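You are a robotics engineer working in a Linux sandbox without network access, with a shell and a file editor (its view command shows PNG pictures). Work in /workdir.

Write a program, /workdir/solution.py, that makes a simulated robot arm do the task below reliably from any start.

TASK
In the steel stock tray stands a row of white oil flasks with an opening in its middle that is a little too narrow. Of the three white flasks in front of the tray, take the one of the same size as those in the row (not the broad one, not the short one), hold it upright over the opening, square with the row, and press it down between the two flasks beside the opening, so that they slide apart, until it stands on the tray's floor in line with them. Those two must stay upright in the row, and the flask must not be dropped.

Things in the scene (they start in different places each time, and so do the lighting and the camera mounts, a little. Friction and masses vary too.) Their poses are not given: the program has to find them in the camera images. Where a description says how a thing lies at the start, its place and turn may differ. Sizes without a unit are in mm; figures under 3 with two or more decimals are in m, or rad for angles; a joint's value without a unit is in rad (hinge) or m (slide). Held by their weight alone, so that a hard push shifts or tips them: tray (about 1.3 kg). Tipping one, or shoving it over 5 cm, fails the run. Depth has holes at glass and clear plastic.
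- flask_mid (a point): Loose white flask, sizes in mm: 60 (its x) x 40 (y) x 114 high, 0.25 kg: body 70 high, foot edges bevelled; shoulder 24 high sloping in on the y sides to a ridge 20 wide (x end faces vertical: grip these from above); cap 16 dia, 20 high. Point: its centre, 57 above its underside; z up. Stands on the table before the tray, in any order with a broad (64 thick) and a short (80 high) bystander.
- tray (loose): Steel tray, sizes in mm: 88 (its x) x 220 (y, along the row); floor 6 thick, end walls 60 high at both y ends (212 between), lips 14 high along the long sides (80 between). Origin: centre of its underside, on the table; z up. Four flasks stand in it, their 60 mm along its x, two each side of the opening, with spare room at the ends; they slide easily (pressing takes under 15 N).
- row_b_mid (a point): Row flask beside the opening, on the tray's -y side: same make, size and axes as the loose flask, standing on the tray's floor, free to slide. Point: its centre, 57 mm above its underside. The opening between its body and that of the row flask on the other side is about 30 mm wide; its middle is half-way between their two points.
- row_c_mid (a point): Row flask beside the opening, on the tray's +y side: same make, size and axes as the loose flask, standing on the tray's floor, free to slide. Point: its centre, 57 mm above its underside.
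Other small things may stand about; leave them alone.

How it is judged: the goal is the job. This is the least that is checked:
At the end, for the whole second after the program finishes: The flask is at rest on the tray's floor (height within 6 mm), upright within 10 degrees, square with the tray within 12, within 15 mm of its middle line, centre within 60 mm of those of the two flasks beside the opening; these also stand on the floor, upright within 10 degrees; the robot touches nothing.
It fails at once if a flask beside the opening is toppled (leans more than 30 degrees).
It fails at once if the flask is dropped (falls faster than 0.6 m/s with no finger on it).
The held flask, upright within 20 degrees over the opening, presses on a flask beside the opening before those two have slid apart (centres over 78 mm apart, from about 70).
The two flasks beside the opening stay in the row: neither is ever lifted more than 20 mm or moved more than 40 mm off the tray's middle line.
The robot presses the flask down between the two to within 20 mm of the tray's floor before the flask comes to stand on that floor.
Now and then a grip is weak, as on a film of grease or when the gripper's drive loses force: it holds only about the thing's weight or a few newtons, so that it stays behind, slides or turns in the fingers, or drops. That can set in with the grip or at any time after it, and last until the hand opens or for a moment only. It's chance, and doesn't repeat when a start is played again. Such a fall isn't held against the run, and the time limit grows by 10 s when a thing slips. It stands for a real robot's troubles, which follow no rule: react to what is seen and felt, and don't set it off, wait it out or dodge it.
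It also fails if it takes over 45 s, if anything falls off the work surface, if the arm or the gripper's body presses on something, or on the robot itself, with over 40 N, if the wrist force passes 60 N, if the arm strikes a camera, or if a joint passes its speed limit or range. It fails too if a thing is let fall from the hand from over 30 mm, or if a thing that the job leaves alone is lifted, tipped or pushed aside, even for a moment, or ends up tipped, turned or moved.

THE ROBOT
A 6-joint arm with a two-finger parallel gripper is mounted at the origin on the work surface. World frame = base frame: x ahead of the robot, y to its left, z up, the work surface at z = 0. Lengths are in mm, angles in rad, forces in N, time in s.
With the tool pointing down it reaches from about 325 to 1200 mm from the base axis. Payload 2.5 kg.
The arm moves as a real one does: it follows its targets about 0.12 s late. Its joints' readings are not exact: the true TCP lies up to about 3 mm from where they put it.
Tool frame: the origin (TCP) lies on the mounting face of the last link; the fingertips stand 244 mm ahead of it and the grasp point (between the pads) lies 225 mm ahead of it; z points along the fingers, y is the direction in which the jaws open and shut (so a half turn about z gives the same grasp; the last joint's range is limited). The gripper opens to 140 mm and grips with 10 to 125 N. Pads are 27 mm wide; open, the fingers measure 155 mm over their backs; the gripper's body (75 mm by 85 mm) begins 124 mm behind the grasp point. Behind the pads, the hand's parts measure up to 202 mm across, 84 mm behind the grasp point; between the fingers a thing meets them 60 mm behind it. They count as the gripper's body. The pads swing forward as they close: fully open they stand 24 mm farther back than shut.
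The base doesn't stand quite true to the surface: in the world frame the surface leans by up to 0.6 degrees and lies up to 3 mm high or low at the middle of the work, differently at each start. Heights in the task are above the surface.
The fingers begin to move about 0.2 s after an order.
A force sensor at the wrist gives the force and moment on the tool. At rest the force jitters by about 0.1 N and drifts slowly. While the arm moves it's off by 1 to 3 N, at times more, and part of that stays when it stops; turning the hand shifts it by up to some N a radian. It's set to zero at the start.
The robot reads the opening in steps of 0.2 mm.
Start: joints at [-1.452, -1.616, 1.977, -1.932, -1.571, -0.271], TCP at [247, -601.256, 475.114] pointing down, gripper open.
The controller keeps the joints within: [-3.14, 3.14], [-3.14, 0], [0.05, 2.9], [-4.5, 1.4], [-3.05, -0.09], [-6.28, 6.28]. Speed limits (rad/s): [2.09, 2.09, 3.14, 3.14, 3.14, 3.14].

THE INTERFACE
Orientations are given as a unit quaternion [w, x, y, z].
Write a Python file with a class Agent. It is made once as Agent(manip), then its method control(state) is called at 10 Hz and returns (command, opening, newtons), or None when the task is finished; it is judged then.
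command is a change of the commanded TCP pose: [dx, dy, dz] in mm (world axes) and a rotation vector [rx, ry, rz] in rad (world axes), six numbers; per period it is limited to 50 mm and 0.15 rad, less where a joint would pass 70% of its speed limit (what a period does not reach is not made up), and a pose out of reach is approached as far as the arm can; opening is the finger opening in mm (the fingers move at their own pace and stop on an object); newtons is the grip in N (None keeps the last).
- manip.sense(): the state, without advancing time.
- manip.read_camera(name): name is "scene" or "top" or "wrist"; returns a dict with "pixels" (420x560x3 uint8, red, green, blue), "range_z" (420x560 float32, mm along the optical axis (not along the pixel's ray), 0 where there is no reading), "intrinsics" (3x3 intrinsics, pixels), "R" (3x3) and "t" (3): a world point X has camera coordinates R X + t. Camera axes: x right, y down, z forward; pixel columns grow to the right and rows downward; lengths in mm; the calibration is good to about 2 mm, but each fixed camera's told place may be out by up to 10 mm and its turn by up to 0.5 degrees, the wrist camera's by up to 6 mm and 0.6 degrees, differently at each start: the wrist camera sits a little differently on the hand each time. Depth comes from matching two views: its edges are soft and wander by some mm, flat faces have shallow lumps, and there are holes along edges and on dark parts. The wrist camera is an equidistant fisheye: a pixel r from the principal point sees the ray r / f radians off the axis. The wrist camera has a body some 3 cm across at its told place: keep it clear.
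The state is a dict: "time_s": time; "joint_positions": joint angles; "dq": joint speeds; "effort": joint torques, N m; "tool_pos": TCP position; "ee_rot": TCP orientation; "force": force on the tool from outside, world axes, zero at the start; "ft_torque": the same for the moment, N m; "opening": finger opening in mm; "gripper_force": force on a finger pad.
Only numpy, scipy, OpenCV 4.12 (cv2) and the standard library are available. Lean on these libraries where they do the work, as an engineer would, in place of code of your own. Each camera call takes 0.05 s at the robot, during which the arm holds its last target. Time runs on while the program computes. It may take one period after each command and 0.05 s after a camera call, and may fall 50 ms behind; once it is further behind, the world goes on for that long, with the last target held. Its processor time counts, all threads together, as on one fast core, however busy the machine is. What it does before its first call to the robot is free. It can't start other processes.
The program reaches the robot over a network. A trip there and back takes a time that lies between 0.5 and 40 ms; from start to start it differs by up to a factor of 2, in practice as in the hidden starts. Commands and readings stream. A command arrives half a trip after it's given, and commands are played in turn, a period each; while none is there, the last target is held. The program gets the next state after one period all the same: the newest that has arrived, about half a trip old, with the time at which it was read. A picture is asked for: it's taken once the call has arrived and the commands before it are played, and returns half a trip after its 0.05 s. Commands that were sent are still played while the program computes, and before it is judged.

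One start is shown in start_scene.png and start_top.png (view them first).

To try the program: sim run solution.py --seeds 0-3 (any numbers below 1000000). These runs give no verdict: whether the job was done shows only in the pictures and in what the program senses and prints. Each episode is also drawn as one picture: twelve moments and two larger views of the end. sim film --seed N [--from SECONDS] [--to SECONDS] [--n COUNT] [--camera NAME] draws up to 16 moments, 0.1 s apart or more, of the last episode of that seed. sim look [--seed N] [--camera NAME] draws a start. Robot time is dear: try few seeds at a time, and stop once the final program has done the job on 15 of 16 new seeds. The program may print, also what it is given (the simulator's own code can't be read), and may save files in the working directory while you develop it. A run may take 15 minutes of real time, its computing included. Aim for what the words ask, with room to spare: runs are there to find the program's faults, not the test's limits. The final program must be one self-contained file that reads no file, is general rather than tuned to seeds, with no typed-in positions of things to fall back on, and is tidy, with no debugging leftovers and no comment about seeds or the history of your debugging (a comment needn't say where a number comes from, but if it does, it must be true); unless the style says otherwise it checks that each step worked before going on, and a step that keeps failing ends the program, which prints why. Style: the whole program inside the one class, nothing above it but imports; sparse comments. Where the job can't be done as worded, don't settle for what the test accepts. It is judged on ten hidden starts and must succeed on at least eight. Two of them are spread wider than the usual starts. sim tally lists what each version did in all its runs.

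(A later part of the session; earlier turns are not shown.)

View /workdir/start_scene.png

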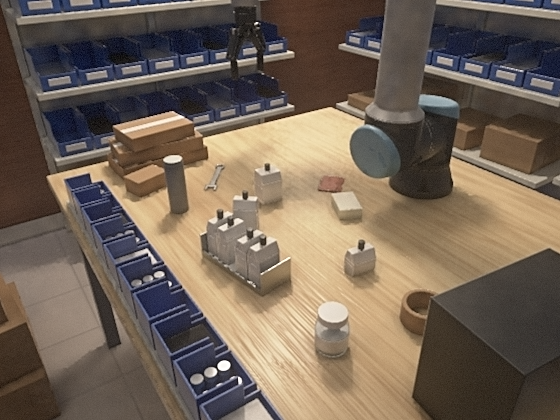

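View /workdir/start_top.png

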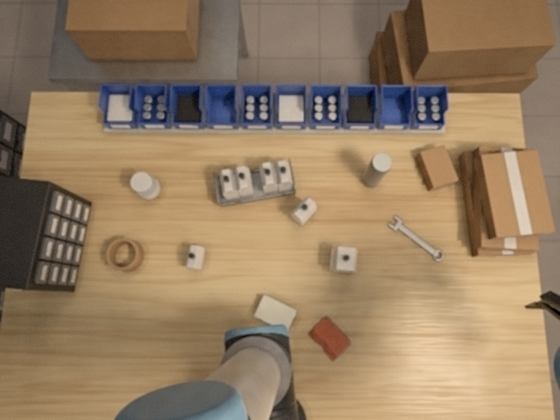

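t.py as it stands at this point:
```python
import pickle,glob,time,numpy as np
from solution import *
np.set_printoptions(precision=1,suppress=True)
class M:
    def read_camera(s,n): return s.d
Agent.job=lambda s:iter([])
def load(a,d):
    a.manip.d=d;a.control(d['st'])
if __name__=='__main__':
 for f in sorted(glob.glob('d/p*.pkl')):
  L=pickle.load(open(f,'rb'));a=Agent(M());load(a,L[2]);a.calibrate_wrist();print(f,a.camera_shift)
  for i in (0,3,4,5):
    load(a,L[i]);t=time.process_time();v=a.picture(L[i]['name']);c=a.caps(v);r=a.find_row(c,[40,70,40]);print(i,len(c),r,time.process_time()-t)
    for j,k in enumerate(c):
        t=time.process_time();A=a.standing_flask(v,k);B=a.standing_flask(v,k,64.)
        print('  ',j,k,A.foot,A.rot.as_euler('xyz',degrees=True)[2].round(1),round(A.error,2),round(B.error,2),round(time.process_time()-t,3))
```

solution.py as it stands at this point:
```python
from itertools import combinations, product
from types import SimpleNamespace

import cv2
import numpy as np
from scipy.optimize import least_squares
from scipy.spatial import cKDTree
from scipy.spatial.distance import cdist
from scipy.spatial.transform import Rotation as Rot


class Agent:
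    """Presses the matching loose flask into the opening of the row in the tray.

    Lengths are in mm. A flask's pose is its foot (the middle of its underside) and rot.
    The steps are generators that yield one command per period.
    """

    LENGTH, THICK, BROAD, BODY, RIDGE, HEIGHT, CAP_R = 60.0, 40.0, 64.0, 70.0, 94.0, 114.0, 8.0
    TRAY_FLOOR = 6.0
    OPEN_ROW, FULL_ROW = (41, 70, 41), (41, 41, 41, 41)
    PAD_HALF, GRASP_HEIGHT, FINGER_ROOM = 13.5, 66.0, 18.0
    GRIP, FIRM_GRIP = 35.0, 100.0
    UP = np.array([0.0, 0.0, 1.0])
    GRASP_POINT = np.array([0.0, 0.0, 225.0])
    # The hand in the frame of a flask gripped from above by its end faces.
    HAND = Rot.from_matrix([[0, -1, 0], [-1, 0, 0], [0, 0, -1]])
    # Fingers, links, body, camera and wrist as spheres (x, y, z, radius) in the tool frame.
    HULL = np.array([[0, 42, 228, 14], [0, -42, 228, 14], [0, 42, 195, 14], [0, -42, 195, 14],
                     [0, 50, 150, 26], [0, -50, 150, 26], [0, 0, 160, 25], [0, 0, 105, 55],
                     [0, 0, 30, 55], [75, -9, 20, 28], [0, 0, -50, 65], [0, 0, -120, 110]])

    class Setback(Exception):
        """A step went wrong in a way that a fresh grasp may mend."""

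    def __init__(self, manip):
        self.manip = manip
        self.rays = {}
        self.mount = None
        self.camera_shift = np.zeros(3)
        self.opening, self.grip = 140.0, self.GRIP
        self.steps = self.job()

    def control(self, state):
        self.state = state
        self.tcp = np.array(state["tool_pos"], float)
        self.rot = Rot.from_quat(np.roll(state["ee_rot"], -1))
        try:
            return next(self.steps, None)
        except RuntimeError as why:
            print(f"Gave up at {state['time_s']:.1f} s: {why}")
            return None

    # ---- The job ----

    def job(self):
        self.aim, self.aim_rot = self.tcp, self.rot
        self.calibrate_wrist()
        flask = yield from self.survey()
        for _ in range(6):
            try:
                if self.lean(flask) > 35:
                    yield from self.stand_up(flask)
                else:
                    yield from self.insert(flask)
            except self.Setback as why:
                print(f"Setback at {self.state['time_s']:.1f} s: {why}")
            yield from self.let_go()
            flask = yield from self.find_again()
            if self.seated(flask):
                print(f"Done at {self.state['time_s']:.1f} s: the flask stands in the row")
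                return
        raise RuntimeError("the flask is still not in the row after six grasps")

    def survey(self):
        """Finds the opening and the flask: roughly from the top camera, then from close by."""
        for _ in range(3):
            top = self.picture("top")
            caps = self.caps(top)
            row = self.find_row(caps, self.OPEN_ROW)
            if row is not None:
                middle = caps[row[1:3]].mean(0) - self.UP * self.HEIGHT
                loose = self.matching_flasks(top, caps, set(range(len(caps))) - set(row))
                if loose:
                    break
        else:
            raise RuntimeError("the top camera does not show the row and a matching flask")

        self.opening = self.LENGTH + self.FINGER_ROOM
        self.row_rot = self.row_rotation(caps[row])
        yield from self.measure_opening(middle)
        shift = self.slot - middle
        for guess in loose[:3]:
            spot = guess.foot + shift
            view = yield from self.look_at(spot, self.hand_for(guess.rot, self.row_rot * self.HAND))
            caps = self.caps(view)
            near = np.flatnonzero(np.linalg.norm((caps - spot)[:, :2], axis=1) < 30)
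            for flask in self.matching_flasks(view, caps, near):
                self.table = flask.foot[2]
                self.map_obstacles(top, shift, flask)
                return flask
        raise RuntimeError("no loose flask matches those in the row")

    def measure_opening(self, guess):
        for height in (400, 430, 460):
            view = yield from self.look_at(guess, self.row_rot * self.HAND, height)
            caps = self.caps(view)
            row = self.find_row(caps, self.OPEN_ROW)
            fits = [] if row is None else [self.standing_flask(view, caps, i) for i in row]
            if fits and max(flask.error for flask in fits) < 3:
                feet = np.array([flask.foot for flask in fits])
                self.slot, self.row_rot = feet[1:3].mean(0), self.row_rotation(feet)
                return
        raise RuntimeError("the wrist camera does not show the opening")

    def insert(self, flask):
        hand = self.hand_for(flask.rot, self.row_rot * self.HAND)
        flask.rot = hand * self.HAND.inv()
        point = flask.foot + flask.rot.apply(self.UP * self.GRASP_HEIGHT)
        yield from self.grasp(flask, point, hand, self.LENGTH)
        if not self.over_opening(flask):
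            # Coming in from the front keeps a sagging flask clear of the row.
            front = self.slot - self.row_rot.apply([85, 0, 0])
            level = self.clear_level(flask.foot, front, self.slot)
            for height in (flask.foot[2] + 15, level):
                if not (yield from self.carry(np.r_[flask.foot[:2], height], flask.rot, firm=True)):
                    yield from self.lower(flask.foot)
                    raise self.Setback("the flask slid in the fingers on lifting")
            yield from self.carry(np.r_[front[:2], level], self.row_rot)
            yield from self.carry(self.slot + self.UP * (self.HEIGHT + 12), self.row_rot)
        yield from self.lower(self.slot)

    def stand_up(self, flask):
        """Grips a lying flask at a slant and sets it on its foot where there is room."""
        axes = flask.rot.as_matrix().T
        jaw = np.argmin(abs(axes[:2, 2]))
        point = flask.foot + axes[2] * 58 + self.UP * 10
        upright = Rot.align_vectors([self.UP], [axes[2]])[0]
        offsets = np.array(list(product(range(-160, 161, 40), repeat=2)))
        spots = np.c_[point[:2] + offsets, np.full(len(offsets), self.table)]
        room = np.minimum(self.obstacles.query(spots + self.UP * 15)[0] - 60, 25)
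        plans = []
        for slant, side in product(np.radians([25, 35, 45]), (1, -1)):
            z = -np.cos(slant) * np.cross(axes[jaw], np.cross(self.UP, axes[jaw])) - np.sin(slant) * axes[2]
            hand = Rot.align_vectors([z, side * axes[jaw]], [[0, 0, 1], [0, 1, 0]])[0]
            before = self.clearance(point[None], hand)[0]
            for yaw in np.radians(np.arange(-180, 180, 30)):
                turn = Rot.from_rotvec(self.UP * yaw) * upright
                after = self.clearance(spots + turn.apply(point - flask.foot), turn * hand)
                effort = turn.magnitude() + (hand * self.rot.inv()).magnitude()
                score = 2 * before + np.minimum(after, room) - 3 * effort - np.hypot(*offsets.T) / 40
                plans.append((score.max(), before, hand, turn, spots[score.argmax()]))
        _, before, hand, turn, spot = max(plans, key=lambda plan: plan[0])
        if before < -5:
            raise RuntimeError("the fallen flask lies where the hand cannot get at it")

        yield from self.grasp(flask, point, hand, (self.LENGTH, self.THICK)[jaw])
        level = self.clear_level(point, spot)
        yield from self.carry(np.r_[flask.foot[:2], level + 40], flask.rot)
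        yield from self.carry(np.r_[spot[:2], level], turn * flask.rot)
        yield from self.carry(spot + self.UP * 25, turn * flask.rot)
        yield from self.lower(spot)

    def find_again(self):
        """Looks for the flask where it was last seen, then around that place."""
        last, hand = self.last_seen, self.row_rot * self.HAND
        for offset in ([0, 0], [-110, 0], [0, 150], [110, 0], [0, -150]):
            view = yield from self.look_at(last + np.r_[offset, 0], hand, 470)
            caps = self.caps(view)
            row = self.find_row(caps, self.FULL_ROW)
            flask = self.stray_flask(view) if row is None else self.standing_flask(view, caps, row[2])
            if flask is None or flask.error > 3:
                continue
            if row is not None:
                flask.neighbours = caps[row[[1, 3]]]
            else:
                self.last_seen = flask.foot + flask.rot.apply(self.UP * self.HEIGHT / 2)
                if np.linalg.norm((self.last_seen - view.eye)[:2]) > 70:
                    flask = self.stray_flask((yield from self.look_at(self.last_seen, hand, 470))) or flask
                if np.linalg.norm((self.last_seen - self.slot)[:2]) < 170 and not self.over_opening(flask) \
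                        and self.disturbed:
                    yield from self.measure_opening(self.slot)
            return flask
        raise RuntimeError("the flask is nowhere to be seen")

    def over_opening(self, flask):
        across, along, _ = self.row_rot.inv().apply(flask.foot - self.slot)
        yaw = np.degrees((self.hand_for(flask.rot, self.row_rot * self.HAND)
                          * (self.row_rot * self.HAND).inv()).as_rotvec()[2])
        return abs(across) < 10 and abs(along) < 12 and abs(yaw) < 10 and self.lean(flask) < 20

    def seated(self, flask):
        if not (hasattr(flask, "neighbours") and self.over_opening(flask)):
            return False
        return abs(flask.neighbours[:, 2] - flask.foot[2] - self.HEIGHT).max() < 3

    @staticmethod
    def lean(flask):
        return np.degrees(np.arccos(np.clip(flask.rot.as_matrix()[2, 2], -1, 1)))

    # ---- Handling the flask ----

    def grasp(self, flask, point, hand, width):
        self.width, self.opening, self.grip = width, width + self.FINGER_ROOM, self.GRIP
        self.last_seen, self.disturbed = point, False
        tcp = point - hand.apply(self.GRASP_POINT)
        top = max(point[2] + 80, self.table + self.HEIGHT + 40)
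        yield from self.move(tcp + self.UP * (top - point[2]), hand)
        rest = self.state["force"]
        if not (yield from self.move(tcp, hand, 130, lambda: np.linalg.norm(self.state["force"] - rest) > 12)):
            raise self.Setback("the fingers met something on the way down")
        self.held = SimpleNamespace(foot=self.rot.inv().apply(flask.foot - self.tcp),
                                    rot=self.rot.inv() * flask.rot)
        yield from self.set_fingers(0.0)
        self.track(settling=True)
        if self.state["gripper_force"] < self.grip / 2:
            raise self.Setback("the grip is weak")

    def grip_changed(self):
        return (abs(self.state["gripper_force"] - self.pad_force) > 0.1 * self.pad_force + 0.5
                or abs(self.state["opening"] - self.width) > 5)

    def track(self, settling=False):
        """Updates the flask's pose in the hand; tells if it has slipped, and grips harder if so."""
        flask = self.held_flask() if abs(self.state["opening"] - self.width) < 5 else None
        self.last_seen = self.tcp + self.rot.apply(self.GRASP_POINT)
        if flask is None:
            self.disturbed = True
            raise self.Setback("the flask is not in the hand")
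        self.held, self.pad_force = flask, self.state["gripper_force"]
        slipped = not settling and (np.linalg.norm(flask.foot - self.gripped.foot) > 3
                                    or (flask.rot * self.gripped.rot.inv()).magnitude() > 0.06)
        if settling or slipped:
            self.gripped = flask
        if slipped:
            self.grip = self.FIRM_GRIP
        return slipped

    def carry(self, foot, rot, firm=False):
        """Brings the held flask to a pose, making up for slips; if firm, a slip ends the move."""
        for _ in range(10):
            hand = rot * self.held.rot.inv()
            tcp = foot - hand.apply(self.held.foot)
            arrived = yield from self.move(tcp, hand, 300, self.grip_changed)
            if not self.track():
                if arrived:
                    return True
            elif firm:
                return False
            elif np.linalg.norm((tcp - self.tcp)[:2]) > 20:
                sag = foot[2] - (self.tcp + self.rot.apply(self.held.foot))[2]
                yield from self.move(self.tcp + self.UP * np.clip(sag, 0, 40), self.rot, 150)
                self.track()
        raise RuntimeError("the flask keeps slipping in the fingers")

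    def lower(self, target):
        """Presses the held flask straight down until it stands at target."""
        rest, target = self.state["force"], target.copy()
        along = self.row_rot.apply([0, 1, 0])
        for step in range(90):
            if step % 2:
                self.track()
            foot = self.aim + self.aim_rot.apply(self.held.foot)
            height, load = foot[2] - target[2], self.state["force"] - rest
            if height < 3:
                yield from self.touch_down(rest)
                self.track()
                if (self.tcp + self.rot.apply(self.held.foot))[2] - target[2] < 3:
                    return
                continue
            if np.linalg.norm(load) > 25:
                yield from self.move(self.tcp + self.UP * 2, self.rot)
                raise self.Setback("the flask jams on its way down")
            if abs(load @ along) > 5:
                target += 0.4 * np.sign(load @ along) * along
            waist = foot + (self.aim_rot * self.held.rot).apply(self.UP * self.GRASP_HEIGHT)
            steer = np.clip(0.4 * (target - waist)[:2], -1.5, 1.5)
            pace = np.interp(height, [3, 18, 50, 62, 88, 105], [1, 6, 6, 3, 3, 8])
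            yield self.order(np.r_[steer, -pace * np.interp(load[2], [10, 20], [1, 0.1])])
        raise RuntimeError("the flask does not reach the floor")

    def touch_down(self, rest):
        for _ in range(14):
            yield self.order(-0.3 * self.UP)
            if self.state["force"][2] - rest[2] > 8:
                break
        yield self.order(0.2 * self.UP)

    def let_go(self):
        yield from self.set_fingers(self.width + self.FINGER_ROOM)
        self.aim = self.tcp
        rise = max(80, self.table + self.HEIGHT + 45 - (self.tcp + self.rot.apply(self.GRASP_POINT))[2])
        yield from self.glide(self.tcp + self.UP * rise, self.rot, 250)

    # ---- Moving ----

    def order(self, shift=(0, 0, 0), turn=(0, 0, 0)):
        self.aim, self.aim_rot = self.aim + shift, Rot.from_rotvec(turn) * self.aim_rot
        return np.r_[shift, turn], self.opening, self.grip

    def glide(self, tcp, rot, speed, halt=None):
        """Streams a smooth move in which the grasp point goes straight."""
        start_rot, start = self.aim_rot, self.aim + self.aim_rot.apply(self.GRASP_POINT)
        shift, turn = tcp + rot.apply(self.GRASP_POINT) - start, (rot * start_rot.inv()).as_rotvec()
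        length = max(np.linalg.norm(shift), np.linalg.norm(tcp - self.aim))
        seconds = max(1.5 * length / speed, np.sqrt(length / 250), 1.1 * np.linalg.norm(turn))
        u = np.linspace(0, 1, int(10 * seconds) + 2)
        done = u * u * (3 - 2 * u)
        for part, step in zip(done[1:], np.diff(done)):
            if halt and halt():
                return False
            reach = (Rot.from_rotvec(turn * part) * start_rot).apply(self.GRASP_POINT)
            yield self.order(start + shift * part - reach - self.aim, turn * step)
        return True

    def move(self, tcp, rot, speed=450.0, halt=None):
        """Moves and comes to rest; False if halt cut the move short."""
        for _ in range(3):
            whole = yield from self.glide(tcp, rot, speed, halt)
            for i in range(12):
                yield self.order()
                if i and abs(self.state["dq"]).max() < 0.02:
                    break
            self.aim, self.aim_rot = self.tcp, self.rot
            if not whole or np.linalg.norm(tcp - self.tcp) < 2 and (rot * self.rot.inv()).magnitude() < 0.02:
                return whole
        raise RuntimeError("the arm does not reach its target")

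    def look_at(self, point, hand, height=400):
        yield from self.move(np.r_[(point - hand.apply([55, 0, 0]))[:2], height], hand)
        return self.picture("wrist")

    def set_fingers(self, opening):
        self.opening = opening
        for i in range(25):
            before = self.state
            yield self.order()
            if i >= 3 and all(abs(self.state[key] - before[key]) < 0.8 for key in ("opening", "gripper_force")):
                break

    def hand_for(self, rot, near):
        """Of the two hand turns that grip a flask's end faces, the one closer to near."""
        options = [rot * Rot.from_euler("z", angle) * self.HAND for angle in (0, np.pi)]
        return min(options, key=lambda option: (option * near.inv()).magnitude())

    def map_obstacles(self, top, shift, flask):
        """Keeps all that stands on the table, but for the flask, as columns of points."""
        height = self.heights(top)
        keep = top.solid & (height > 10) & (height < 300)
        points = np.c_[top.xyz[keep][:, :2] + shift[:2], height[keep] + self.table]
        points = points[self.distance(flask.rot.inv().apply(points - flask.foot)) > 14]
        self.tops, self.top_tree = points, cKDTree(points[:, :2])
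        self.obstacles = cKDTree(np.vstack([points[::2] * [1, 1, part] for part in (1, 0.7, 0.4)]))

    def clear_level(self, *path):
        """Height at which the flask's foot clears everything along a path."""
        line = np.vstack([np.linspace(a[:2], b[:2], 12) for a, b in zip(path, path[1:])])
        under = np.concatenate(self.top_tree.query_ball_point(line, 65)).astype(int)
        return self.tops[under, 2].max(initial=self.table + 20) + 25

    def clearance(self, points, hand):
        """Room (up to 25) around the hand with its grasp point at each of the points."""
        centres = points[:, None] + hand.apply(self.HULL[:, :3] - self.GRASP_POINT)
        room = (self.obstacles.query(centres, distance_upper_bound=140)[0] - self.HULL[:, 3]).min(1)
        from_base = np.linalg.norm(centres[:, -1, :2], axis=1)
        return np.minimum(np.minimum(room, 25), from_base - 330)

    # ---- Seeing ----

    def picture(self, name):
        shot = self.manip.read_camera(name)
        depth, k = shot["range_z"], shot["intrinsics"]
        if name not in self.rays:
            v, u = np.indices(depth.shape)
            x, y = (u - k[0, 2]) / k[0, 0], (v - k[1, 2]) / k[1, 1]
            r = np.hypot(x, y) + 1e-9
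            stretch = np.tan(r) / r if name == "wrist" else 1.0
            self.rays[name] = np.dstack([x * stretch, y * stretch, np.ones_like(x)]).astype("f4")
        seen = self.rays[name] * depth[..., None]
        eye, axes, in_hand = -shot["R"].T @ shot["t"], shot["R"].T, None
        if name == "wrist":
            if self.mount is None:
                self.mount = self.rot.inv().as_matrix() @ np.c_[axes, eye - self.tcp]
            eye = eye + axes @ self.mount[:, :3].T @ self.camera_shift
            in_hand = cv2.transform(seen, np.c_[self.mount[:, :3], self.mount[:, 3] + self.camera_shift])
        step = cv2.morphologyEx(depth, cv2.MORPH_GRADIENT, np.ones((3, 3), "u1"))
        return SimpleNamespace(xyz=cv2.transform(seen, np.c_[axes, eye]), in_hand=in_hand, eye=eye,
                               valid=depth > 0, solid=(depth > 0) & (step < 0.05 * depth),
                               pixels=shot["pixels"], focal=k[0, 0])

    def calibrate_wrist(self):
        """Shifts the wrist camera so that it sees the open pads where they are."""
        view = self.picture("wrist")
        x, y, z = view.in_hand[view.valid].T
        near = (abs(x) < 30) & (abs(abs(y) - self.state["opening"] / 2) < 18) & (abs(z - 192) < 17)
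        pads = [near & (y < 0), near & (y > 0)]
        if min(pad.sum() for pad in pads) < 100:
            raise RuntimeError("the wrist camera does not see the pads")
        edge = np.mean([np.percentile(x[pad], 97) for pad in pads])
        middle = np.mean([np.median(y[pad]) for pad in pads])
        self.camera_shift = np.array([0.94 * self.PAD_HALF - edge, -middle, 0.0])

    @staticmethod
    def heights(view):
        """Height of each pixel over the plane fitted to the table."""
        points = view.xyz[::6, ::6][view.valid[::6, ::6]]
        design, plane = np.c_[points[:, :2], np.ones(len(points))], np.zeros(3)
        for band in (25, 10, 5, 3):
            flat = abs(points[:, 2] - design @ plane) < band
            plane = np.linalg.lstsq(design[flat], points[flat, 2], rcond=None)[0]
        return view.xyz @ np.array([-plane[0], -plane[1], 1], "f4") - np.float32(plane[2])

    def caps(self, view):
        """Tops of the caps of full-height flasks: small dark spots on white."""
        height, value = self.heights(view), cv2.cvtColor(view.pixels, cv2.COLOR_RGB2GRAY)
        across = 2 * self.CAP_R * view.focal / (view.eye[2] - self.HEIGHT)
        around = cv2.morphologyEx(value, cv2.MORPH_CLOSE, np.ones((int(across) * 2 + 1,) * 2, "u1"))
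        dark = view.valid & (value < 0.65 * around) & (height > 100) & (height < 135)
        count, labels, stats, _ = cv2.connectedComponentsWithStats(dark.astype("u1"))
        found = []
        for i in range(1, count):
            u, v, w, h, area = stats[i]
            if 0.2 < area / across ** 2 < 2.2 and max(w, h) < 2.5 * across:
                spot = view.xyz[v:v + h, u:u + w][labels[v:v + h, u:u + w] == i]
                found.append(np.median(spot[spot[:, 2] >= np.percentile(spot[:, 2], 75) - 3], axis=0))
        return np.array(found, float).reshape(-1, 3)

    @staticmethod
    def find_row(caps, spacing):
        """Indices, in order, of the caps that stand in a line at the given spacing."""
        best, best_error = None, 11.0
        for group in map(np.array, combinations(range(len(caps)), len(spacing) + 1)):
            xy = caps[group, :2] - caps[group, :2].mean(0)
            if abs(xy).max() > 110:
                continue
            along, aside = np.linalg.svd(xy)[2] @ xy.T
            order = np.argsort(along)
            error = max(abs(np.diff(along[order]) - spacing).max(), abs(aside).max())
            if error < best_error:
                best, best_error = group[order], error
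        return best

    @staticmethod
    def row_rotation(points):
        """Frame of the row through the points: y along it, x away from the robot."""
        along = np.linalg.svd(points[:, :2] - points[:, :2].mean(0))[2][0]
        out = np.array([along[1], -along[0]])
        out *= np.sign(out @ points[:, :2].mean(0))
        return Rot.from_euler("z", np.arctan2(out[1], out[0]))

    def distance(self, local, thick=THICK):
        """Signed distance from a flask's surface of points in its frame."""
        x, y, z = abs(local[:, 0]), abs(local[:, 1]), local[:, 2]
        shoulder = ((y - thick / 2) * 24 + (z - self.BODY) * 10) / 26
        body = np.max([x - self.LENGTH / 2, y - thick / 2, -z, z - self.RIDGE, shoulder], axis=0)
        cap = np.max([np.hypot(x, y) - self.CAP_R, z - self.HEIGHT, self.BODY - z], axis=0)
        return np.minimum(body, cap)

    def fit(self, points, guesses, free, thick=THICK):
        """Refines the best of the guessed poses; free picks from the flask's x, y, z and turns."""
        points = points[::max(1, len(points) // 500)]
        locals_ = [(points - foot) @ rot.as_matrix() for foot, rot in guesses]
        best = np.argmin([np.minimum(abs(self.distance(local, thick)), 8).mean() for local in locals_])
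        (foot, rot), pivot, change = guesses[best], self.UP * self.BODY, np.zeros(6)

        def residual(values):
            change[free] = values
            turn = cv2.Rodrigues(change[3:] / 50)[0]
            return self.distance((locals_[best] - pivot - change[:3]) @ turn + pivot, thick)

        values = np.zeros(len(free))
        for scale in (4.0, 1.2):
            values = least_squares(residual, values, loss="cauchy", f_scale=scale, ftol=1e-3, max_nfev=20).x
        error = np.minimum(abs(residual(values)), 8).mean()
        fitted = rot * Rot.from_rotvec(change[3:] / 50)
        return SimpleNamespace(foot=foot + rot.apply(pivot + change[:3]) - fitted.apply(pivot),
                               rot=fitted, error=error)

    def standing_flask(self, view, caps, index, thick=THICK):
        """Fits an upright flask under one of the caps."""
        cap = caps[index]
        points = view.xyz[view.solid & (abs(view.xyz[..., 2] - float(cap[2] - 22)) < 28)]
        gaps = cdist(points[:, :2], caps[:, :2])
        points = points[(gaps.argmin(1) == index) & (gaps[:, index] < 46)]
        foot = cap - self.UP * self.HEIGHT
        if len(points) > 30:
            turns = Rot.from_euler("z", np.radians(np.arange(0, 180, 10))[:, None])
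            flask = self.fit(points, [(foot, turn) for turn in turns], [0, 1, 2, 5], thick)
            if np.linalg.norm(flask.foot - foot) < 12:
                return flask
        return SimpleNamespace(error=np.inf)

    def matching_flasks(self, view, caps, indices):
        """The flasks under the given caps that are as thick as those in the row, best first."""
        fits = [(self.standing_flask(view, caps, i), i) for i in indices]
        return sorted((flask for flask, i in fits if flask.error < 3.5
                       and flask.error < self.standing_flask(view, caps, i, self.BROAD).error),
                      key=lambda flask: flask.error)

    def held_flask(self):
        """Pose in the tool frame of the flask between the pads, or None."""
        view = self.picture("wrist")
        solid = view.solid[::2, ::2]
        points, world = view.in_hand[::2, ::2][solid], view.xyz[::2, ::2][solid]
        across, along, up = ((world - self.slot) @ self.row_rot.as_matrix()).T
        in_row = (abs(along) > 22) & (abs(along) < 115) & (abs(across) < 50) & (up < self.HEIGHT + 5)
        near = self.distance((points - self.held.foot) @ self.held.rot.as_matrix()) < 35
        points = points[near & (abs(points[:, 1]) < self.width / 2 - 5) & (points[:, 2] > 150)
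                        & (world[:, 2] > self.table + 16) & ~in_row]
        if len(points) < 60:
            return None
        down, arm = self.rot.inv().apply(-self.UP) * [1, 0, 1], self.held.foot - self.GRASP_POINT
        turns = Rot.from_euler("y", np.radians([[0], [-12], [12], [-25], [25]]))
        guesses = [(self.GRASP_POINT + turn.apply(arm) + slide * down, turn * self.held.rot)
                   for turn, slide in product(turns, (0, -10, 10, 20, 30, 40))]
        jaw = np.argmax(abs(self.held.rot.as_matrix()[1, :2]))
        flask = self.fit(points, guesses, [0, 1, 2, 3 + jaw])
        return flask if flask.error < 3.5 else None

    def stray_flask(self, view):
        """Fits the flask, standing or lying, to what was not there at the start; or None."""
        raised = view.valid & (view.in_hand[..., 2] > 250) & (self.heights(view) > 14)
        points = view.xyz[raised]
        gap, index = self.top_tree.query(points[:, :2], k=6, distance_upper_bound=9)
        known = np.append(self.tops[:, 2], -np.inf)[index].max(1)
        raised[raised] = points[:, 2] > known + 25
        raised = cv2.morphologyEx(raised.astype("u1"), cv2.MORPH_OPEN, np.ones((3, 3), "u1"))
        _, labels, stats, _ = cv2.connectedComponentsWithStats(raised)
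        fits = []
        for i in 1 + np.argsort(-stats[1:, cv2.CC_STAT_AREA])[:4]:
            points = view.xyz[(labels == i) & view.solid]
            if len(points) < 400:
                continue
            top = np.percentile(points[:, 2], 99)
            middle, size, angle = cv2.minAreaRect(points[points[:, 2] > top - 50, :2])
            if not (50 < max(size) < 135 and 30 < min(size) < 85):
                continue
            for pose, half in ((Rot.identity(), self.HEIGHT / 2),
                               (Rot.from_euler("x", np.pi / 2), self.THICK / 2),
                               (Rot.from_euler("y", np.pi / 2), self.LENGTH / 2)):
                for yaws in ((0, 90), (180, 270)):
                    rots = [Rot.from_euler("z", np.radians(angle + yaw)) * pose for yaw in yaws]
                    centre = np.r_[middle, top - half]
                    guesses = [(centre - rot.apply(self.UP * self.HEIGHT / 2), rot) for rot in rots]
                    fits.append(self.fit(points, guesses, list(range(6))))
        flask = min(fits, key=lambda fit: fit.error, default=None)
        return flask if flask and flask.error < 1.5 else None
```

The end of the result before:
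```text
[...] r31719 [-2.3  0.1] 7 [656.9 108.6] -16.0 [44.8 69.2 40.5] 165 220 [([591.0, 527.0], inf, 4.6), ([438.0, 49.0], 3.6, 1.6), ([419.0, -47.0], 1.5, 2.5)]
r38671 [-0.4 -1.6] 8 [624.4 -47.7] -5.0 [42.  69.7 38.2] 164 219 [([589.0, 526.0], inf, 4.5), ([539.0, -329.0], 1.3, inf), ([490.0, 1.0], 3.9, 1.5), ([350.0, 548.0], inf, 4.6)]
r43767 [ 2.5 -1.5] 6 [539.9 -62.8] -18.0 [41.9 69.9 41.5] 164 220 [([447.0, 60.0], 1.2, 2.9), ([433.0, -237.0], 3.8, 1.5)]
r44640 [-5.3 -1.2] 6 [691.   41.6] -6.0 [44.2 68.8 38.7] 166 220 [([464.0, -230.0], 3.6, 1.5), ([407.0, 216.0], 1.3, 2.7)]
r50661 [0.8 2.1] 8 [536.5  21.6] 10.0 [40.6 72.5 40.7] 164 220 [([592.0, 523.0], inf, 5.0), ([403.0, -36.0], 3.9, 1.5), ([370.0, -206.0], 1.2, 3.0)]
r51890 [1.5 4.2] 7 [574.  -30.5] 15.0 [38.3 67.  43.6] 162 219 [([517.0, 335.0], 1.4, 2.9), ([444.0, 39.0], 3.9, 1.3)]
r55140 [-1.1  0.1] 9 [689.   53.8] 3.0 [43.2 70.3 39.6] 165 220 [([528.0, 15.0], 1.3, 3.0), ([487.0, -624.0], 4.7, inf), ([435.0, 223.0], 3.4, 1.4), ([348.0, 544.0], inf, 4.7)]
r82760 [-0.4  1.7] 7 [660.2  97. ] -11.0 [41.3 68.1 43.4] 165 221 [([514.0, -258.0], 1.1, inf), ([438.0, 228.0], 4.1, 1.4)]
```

```bash
cd /workdir; python3 - <<'E'
s=open('solution.py').read()
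def rep(a,b):
    global s
    assert s.count(a)==1,a
    s=s.replace(a,b)
def between(a,b,new):
    global s
    i=s.index(a);j=s.index(b,i);s=s[:i]+new+s[j:]
rep("    TRAY_FLOOR = 6.0\n","")
rep("    GRIP, FIRM_GRIP = 35.0, 100.0\n","    GRIP, FIRM_GRIP = 35.0, 100.0\n    LOOK_HEIGHT, SEARCH_HEIGHT, NEAREST_REACH = 430.0, 480.0, 340.0\n")
between("        for _ in range(6):\n            try","    def survey",'''        for _ in range(6):
            upset = False
            try:
                if self.lean(flask) > 35:
                    yield from self.stand_up(flask)
                else:
                    yield from self.insert(flask)
            except self.Setback as why:
                print(f"Setback at {self.state['time_s']:.1f} s: {why}")
                upset = True
            yield from self.let_go()
            flask, in_row = yield from self.find_again()
            if self.over_opening(flask):
                if in_row and abs(flask.foot[2] - self.slot[2]) < 3:
                    print(f"Done at {self.state['time_s']:.1f} s: the flask stands in the row")
                    return
            elif upset and not in_row and np.linalg.norm((self.last_seen - self.slot)[:2]) < 170:
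                yield from self.measure_opening(self.slot)
        raise RuntimeError("the flask is still not in the row after six grasps")

''')
rep('''        for height in (400, 430, 460):
            view = yield from self.look_at(guess, self.row_rot * self.HAND, height)''','''        for extra in (0, 25, 50):
            view = yield from self.look_at(guess, self.row_rot * self.HAND, self.LOOK_HEIGHT + extra)''')
between("    def find_again","    def over_opening",'''    def find_again(self):
        """Looks for the flask around where it was last seen; also tells if the row is full."""
        hand = self.row_rot * self.HAND
        for offset in ([0, 0, 0], [-110, 0, 0], [0, 150, 0], [110, 0, 0], [0, -150, 0]):
            view = yield from self.look_at(self.last_seen + offset, hand, self.SEARCH_HEIGHT)
            caps = self.caps(view)
            row = self.find_row(caps, self.FULL_ROW)
            if row is not None:
                flask = self.standing_flask(view, caps, row[2])
                if flask.error < 3:
                    self.slot = caps[row[[1, 3]]].mean(0) - self.UP * self.HEIGHT
                    return flask, True
            elif flask := self.stray_flask(view):
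                self.last_seen = flask.foot + flask.rot.apply(self.UP * self.HEIGHT / 2)
                if np.linalg.norm((self.last_seen - view.eye)[:2]) > 70:
                    view = yield from self.look_at(self.last_seen, hand, self.SEARCH_HEIGHT)
                    flask = self.stray_flask(view) or flask
                return flask, False
        raise RuntimeError("the flask is nowhere to be seen")

''')
between("    def over_opening","    @staticmethod\n    def lean",'''    def over_opening(self, flask):
        across, along, _ = self.row_rot.inv().apply(flask.foot - self.slot)
        square = abs((self.row_rot.inv() * flask.rot).as_matrix()[0, 0]) > np.cos(np.radians(10))
        return abs(across) < 10 and abs(along) < 12 and square and self.lean(flask) < 20

''')
rep("        self.last_seen, self.disturbed = point, False\n","        self.last_seen = point\n")
rep("            self.disturbed = True\n","")
rep("        top = max(point[2] + 80, self.table + self.HEIGHT + 40)\n","        top = max(point[2] + 85, self.clear_level(self.tcp, point) + 20)\n")
rep("np.radians([25, 35, 45])","np.radians([10, 25, 35, 45])")
rep("score = 2 * before + np.minimum(after, room)","score = before + np.minimum(after, room) + np.minimum(3 * before, 0)")
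rep(''' + np.minimum(3 * before, 0) - 3 * effort - np.hypot(*offsets.T) / 40
''',''' + 3 * min(before, 0)
                score -= 3 * effort + np.hypot(*offsets.T) / 40
''')
rep('''        _, before, hand, turn, spot = max(plans, key=lambda plan: plan[0])
        if before < -5:''','''        _, least, hand, turn, spot = max(plans, key=lambda plan: plan[0])
        if least < -5:''')
rep("                plans.append((score.max(), before, hand, turn, spots[score.argmax()]))","                best = score.argmax()\n                plans.append((score[best], min(before, after[best]), hand, turn, spots[best]))")
between("            if height < 3:","            if abs(load @ along)",'''            if np.linalg.norm(load) > 28:
                yield from self.move(self.tcp + self.UP * 2, self.rot)
                raise self.Setback("the flask jams on its way down")
            if height < 3:
                yield from self.touch_down()
                self.track()
                if (self.tcp + self.rot.apply(self.held.foot))[2] - target[2] < 2.5:
                    return
                continue
''')
rep('''    def touch_down(self, rest):
        for''','''    def touch_down(self):
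        rest = self.state["force"]
        for''')
rep("rest[2] > 8:","rest[2] > 7:")
between("    def look_at","    def set_fingers",'''    def look_at(self, point, hand, height=LOOK_HEIGHT):
        place = (point - hand.apply([55, 0, 0]))[:2]
        place *= max(1, self.NEAREST_REACH / np.linalg.norm(place))
        yield from self.move(np.r_[place, height], hand)
        return self.picture("wrist")

''')
between("        room = (self.obstacles.query(centres","    # ---- Seeing",'''        gaps = self.obstacles.query(centres, distance_upper_bound=140)[0]
        gaps[:, 4:] = np.minimum(gaps[:, 4:], centres[:, 4:, 2] - self.table)
        room = np.minimum((gaps - self.HULL[:, 3]).min(1), 25)
        wrist = centres[:, -1] * [1, 1, 0]
        reach = np.linalg.norm(wrist, axis=1)
        # A hand that points far sideways brings the wrist near its singular pose.
        sideways = abs(np.cross(self.UP, wrist) @ hand.apply(self.UP)) / reach
        return np.min([room, reach - self.NEAREST_REACH, 400 * (0.8 - sideways)], axis=0)

''')
open('solution.py','w').write(s)
w=open('wrap.txt').read()
w=w.replace("f=yield from Base.find_again(s)","f,ok=yield from Base.find_again(s)").replace("s.row_rot.inv().apply(f.neighbours-s.slot).ravel() if hasattr(f,'neighbours') else ''","ok").replace("return f\n","return f,ok\n")
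open('wrap.txt','w').write(w)
E
cat > loose.txt <<'E'

Logged=Agent
class Agent(Logged):
    n=0; k=0; low=0; rel=False
    def carry(s,foot,rot,firm=False):
        s.n+=1
        return (yield from Logged.carry(s,foot,rot,firm))
    def lower(s,t):
        s.low+=1
        yield from Logged.lower(s,t)
    def let_go(s):
        s.rel=True
        yield from Logged.let_go(s)
    def control(s,st):
        r=Logged.control(s,st)
        if r is None or s.rel: return r
        loose=False
        if MODE=='lift': loose=s.n>=1
        if MODE=='press': loose=s.low and (s.k or (s.tcp+s.rot.apply(s.held.foot))[2]-s.slot[2]<80)
        if MODE=='carry': loose=s.n>=3 and s.k<1
        if loose: s.k+=1; r=(r[0],60.6,r[2])
        return r
E
for m in lift:9 press:10 carry:11; do (cat solution.py wrap.txt loose.txt; echo "MODE='${m%:*}'") > dev_${m%:*}.py; sim run dev_${m%:*}.py --seeds ${m#*:}; done; cat solution.py wrap.txt drop.txt > devdrop.py; sim run devdrop.py --seeds 7
```

```text
seed 9: ran (26.72 s, 0.09 s of it while the program computed)
  peaks (forces smoothed over 0.04 s; joint_speed as a share of its limit): {'wrist_N': 9.13, 'joint_speed': 0.47}
  printed:
      grip 6.7 [ -0.2   0.3 291.2] [-0.6  0.  -0. ] 0.39 z 1.5 gf 35.3
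      slip 7.3 [ -0.7   0.6 306.5] [-1.  0. -0.] 0.37 z 1.2 gf 0.0
      slip 8.8 [ -0.5   0.4 302.5] [-1.1  0.  -0. ] 0.38 z 1.3 gf 0.0
    Setback at 8.8 s: the flask slid in the fingers on lifting
      found 11.3 [-159.6  300.    -5.8] [-0.5  0.9 51.8] 0.52 False
      grip 14.3 [ -0.5   0.3 291.7] [ 0.1 -0.  -0. ] 0.38 z 1.2 gf 36.3
      found 25.4 [-0.4  0.4  0.5] [ 0.   0.  -0.6] 0.57 True
    Done at 25.4 s: the flask stands in the row
    d/r31552 [-1.2 -2.3  0. ]
seed 9 drawn, picture: /workdir/pics/film_32_9.png
1 run
seed 10: ran (20.06 s)
  peaks (forces smoothed over 0.04 s; joint_speed as a share of its limit): {'wrist_N': 5.45, 'joint_speed': 0.43}
  printed:
      grip 6.7 [ -0.3  -0.1 290.8] [-0.1  0.  -0. ] 0.39 z -1.2 gf 35.7
      slip 12.6 [ -0.6  -0.  282.1] [ 0.2  0.  -0. ] 0.41 z 76.5 gf 0.7
      slip 12.8 [ -0.5   0.1 276.3] [ 0.1  0.  -0. ] 0.36 z 76.3 gf 0.7
      slip 13.1 [ -0.7   0.1 270.1] [ 0.3  0.  -0. ] 0.41 z 76.6 gf 0.8
      slip 13.3 [ -0.6   0.2 264.4] [ 0.3  0.  -0. ] 0.38 z 76.2 gf 0.9
      slip 13.6 [ -0.7   0.1 260.4] [ 0.5  0.  -0. ] 0.4 z 74.3 gf 0.4
      slip 14.1 [  0.2  -0.1 278.3] [ 5.6  0.  -0. ] 0.44 z 43.5 gf 0.2
      slip 14.3 [  1.8  -0.4 268.5] [ 5.4  0.  -0. ] 0.42 z 43.0 gf 0.3
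      slip 14.6 [  2.9   0.6 260.3] [ 6.  0. -0.] 0.45 z 39.2 gf 0.0
      slip 15.1 [  7.1   0.  271.7] [-0.2  0.  -0. ] 0.5 z 5.0 gf 3.2
      slip 16.6 [  7.9  -0.1 263.5] [-0.3  0.  -0. ] 0.49 z 5.0 gf 3.7
      found 18.7 [0.8 0.4 0.2] [  0.    0.  179.4] 0.5 True
    Done at 18.7 s: the flask stands in the row
    d/r63286 [2.5 4.1 0. ]
seed 10 drawn, picture: /workdir/pics/film_33_10.png
1 run
seed 11: ran (14.19 s, 0.41 s of it while the program computed)
  peaks (forces smoothed over 0.04 s; joint_speed as a share of its limit): {'wrist_N': 4.79, 'joint_speed': 0.46}
  printed:
      grip 6.4 [  0.8   0.2 290.8] [-0.6  0.  -0. ] 0.37 z -4.6 gf 35.2
    Setback at 8.7 s: the flask is not in the hand
      found 12.6 [-226.5  124.9   12.1] [ 89.5   0.2 -37.3] 0.7 False
    Gave up at 12.6 s: the fallen flask lies where the hand cannot get at it
    d/r19059 [ 3.8 -1.8  0. ]
seed 11 drawn, picture: /workdir/pics/film_34_11.png
1 run
seed 7: ran (27.09 s, 0.13 s of it while the program computed)
  peaks (forces smoothed over 0.04 s; joint_speed as a share of its limit): {'wrist_N': 4.86, 'joint_speed': 0.43}
  printed:
      grip 7.2 [ -0.5  -0.  290.4] [ 0.5  0.  -0. ] 0.38 z 1.6 gf 36.3
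    Setback at 9.6 s: the flask is not in the hand
      found 11.5 [ -73.6 -350.9  -10. ] [  0.2   0.2 -15.4] 0.49 False
      grip 14.3 [  0.1   0.1 290. ] [0.4 0.  0. ] 0.37 z 1.8 gf 36.5
      found 25.7 [-0.4  0.7  0.4] [   0.     0.  -179.9] 0.5 True
    Done at 25.7 s: the flask stands in the row
    d/r82760 [-0.4  1.7  0. ]
seed 7 drawn, picture: /workdir/pics/film_35_7.png
1 run
```

View /workdir/pics/film_34_11.png

```bash
cd /workdir; cat > t3.py <<'E'
from t import *
import sys
L=pickle.load(open(sys.argv[1],'rb'));a=Agent(M());load(a,L[0]);a.calibrate_wrist();load(a,L[1])
top=a.picture('top');c=a.caps(top);r=a.find_row(c,a.OPEN_ROW);mid=c[r[1:3]].mean(0)-[0,0,114]
g=a.matching_flasks(top,c,set(range(len(c)))-set(r))[0]
load(a,L[2]);v=a.picture('wrist');c=a.caps(v);r=a.find_row(c,a.OPEN_ROW);a.slot=c[r[1:3]].mean(0)-[0,0,114];sh=a.slot-mid
load(a,L[3]);v=a.picture('wrist');c=a.caps(v);f=a.matching_flasks(v,c,np.flatnonzero(np.linalg.norm((c-g.foot-sh)[:,:2],axis=1)<30))[0]
a.table=f.foot[2];a.map_obstacles(top,sh,f)
load(a,L[-1]);f=a.stray_flask(a.picture('wrist'));print(f.foot,f.rot.as_matrix().round(2))
ax=f.rot.as_matrix().T;jaw=np.argmin(abs(ax[:2,2]));p=f.foot+ax[2]*58+[0,0,10]
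for sl in (-20,0,10,25,35,45):
  for side in (1,-1):
    z=-np.cos(np.radians(sl))*a.UP-np.sin(np.radians(sl))*ax[2]
    h=Rot.align_vectors([z,side*ax[jaw]],[[0,0,1],[0,1,0]])[0]
    C=p+h.apply(a.HULL[:,:3]-a.GRASP_POINT)
    print(sl,side,a.clearance(p[None],h),(a.obstacles.query(C)[0]-a.HULL[:,3]).round(),np.hypot(*C[-1,:2]).round())
E
python3 t3.py d/r19059.pkl
```

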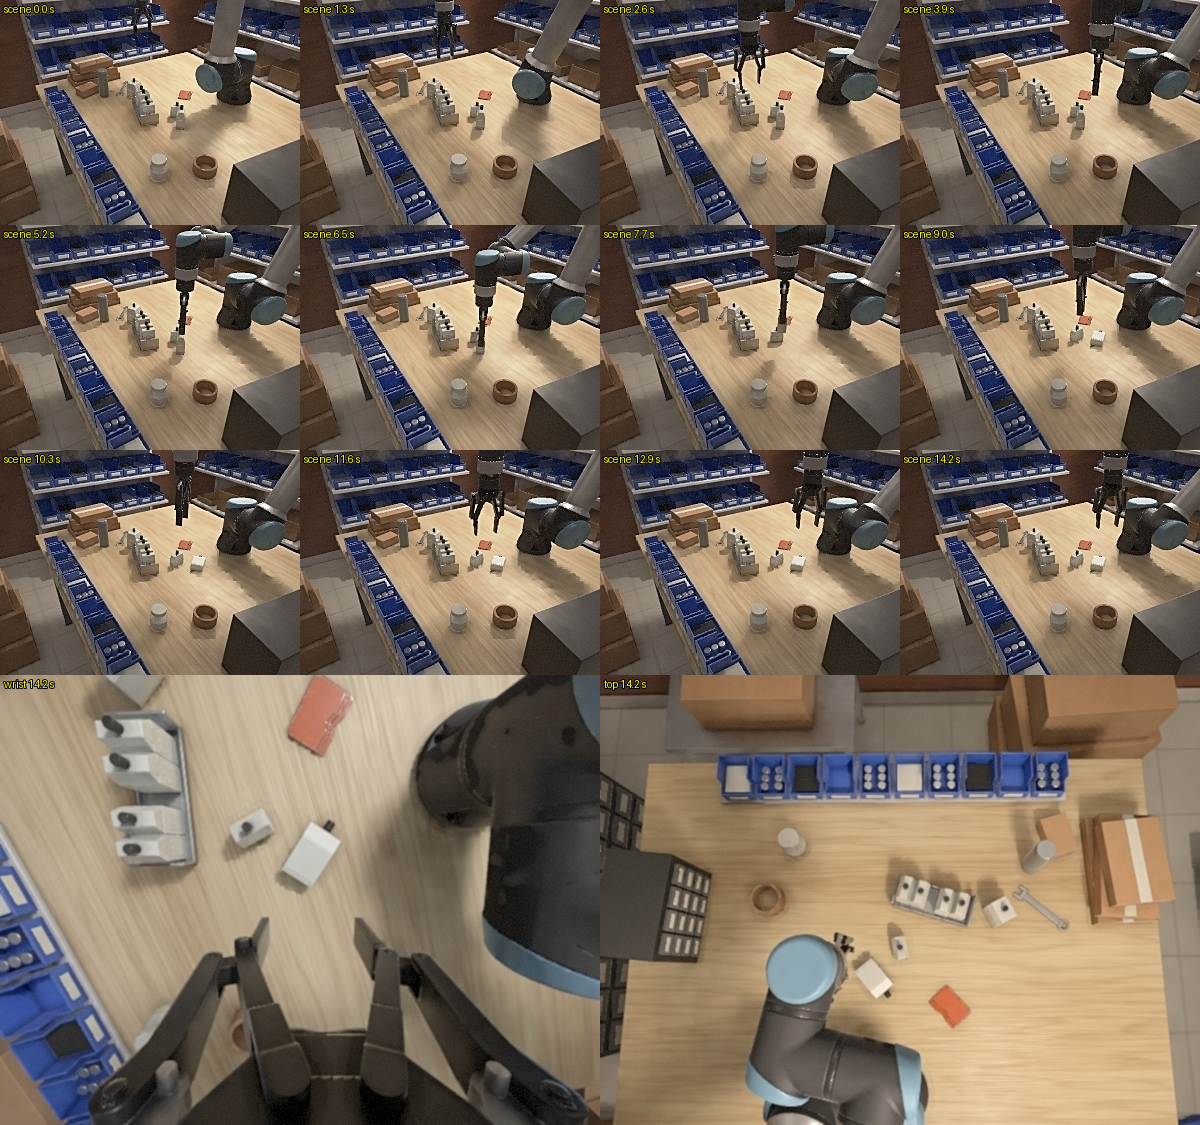

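```text
[332.2  82.3  14.3] [[ 0.7  0.  -0.7]
 [-0.7  0.  -0.7]
 [-0.   1.   0. ]]
-20 1 [1.] [ 28.  57.  27.  28.  22.   1.  26.  18.  35. 124.  53.  60.] 396.0
-20 -1 [1.] [57. 28. 28. 27.  1. 22. 26. 18. 35.  8. 53. 60.] 396.0
0 1 [-46.7] [ 27.  57.  31.  25.  34. -19.   7. -11. -10.  60. -14. -13.] 293.0
0 -1 [-46.7] [ 57.  27.  25.  31. -19.  34.   7. -11. -10. -20. -14. -13.] 293.0
10 1 [-93.3] [ 27.  57.  34.  26.  25. -25.  -1. -19. -25.  30. -46. -37.] 247.0
10 -1 [-93.3] [ 57.  27.  26.  34. -25.  25.  -1. -19. -25. -22. -46. -37.] 247.0
25 1 [-146.8] [ 27.  57.  38.  29.  11. -14.  -6. -31. -53. -13. -56. -64.] 193.0
25 -1 [-146.8] [ 57.  27.  29.  38. -14.  11.  -6. -31. -53.  -4. -56. -64.] 193.0
35 1 [-166.3] [ 27.  56.  40.  33.   4.  -2.  -2. -44. -45. -12. -37. -57.] 174.0
35 -1 [-166.3] [ 56.  27.  33.  40.  -2.   4.  -2. -44. -45.  11. -37. -57.] 174.0
45 1 [-171.9] [ 26.  56.  42.  38.  -1.  10.   5. -52. -30. -10. -29. -24.] 168.0
45 -1 [-171.9] [ 56.  26.  38.  42.  10.  -1.   5. -52. -30.  23. -29. -24.] 168.0
```

```bash
cd /workdir; python3 - <<'E'
s=open('solution.py').read()
def rep(a,b):
    global s
    assert s.count(a)==1,a
    s=s.replace(a,b)
rep("        keep = top.solid & (height > 10) & (height < 300)\n","""        robot = (height > 300) | (height > 70) & (np.linalg.norm(top.xyz[..., :2], axis=2) < 300)
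        keep = top.solid & (height > 10) & ~robot
""")
rep("        if slipped:\n            self.grip","""        if slipped and self.grip < self.FIRM_GRIP:
            print(f"Slip at {self.state['time_s']:.1f} s: gripping harder")
            self.grip""")
rep("def carry(self, foot, rot, firm=False):","def carry(self, foot, rot, strict=False):")
rep("if firm, a slip","if strict, a slip");rep("elif firm:","elif strict:");rep("firm=True","strict=True")
open('solution.py','w').write(s)
E
sed -i 's/firm/strict/g' drop.txt loose.txt; cat solution.py wrap.txt drop.txt > devdrop.py; sim run devdrop.py --seeds 12-14
```

```text
seed 12: ran (41.46 s, 0.7 s of it while the program computed)
  peaks (forces smoothed over 0.04 s; joint_speed as a share of its limit): {'wrist_N': 12.61, 'joint_speed': 0.46}
  printed:
      grip 7.6 [  0.9   0.1 290.3] [-0.6  0.  -0. ] 0.39 z 4.1 gf 36.4
    Setback at 10.0 s: the flask is not in the hand
      found 13.6 [-201.4  -60.3   21.8] [118.9  89.5  -6.4] 0.7 False
      grip 16.8 [-53.7  -0.3 243.6] [ 62.2  62.2 -73.5] 0.46 z 34.2 gf 35.4
      found 27.2 [-245.9  -66.3   -8.5] [ -0.2  -1.  -34.7] 0.54 False
      grip 29.9 [ -0.1  -0.1 290.2] [-0. -0.  0.] 0.4 z 3.9 gf 35.4
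      found 40.1 [-0.   0.1  0.2] [  0.    0.  179.3] 0.56 True
    Done at 40.1 s: the flask stands in the row
    d/r27207 [-2.4  0.8  0. ]
seed 13: stopped at 42.93 s: the program stopped with an error, or used up its computing time (42.93 s, 0.85 s of it while the program computed)
  peaks (forces smoothed over 0.04 s; joint_speed as a share of its limit): {'wrist_N': 5.16, 'joint_speed': 0.45}
  printed:
    Traceback (most recent call last):
      File "/workdir/devdrop.py", line 592, in control
        r=Logged.control(s,st)
      File "/workdir/devdrop.py", line 582, in control
        pickle.dump(s.shots,open(n+'.pkl','wb'));pickle.dump(s.states,open(n+'.st','wb'))
        ~~~~~~~~~~~^^^^^^^^^^^^^^^^^^^^^^^^^^^^^
    OSError: [Errno 27] File too large
      grip 7.7 [  0.3   0.  291.3] [-1.2  0.  -0. ] 0.39 z 4.2 gf 35.3
    Setback at 10.0 s: the flask is not in the hand
      found 13.3 [  -7.6 -338.2   13.4] [ 90.5   0.1 105.5] 0.7 False
      grip 17.4 [ 29.3   0.2 269.3] [   0.   -69.5 -166. ] 0.49 z 23.5 gf 35.7
    Slip at 20.4 s: gripping harder
      slip 20.4 [ 37.2   0.3 267. ] [   0.   -78.2 -162.1] 0.52 z 45.0 gf 36.9
      found 27.7 [  44.7 -323.4   -7.2] [  1.3   0.1 104.8] 0.51 False
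      grip 31.2 [ -3.3   0.1 291.2] [-0.1 -0.   0. ] 0.38 z 3.4 gf 36.0
      found 42.9 [-1.1  0.4  0.2] [  0.    0.  179.4] 0.54 True
    Done at 42.9 s: the flask stands in the row
    d/r12288 [-0.9 -3.1  0. ]
seed 14: stopped at 40.63 s: the program stopped with an error, or used up its computing time (40.63 s, 0.42 s of it while the program computed)
  peaks (forces smoothed over 0.04 s; joint_speed as a share of its limit): {'wrist_N': 16.05, 'joint_speed': 0.58}
  printed:
    Traceback (most recent call last):
      File "/workdir/devdrop.py", line 592, in control
        r=Logged.control(s,st)
      File "/workdir/devdrop.py", line 582, in control
        pickle.dump(s.shots,open(n+'.pkl','wb'));pickle.dump(s.states,open(n+'.st','wb'))
        ~~~~~~~~~~~^^^^^^^^^^^^^^^^^^^^^^^^^^^^^
    OSError: [Errno 27] File too large
      grip 7.2 [ -0.3  -0.1 291.5] [-0.5 -0.   0. ] 0.38 z -0.3 gf 36.4
    Setback at 9.6 s: the flask is not in the hand
      found 13.2 [-148.8  264.3   22.4] [-103.6   89.   -63.5] 0.68 False
      grip 16.5 [ 40.6   0.8 265.8] [-43.2  43.2  82.3] 0.53 z 31.1 gf 35.6
    Slip at 17.4 s: gripping harder
      slip 17.4 [ 33.3  -0.2 272. ] [-39.7  39.7  83.5] 0.52 z 104.4 gf 37.7
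      found 25.6 [-122.2  222.9   -7.7] [ 0.1  1.1 99. ] 0.47 False
      grip 29.3 [ -0.9   0.  291. ] [-0.2 -0.   0. ] 0.37 z 1.2 gf 36.0
      found 40.6 [ 1.4 -0.2  0.2] [ 0.   0.  -0.4] 0.53 True
    Done at 40.6 s: the flask stands in the row
    d/r17661 [ 1.5 -1.1  0. ]
seed 12 drawn, picture: /workdir/pics/film_38_12.png
seed 13 drawn, picture: /workdir/pics/film_38_13.png
seed 14 drawn, picture: /workdir/pics/film_38_14.png
3 run
```

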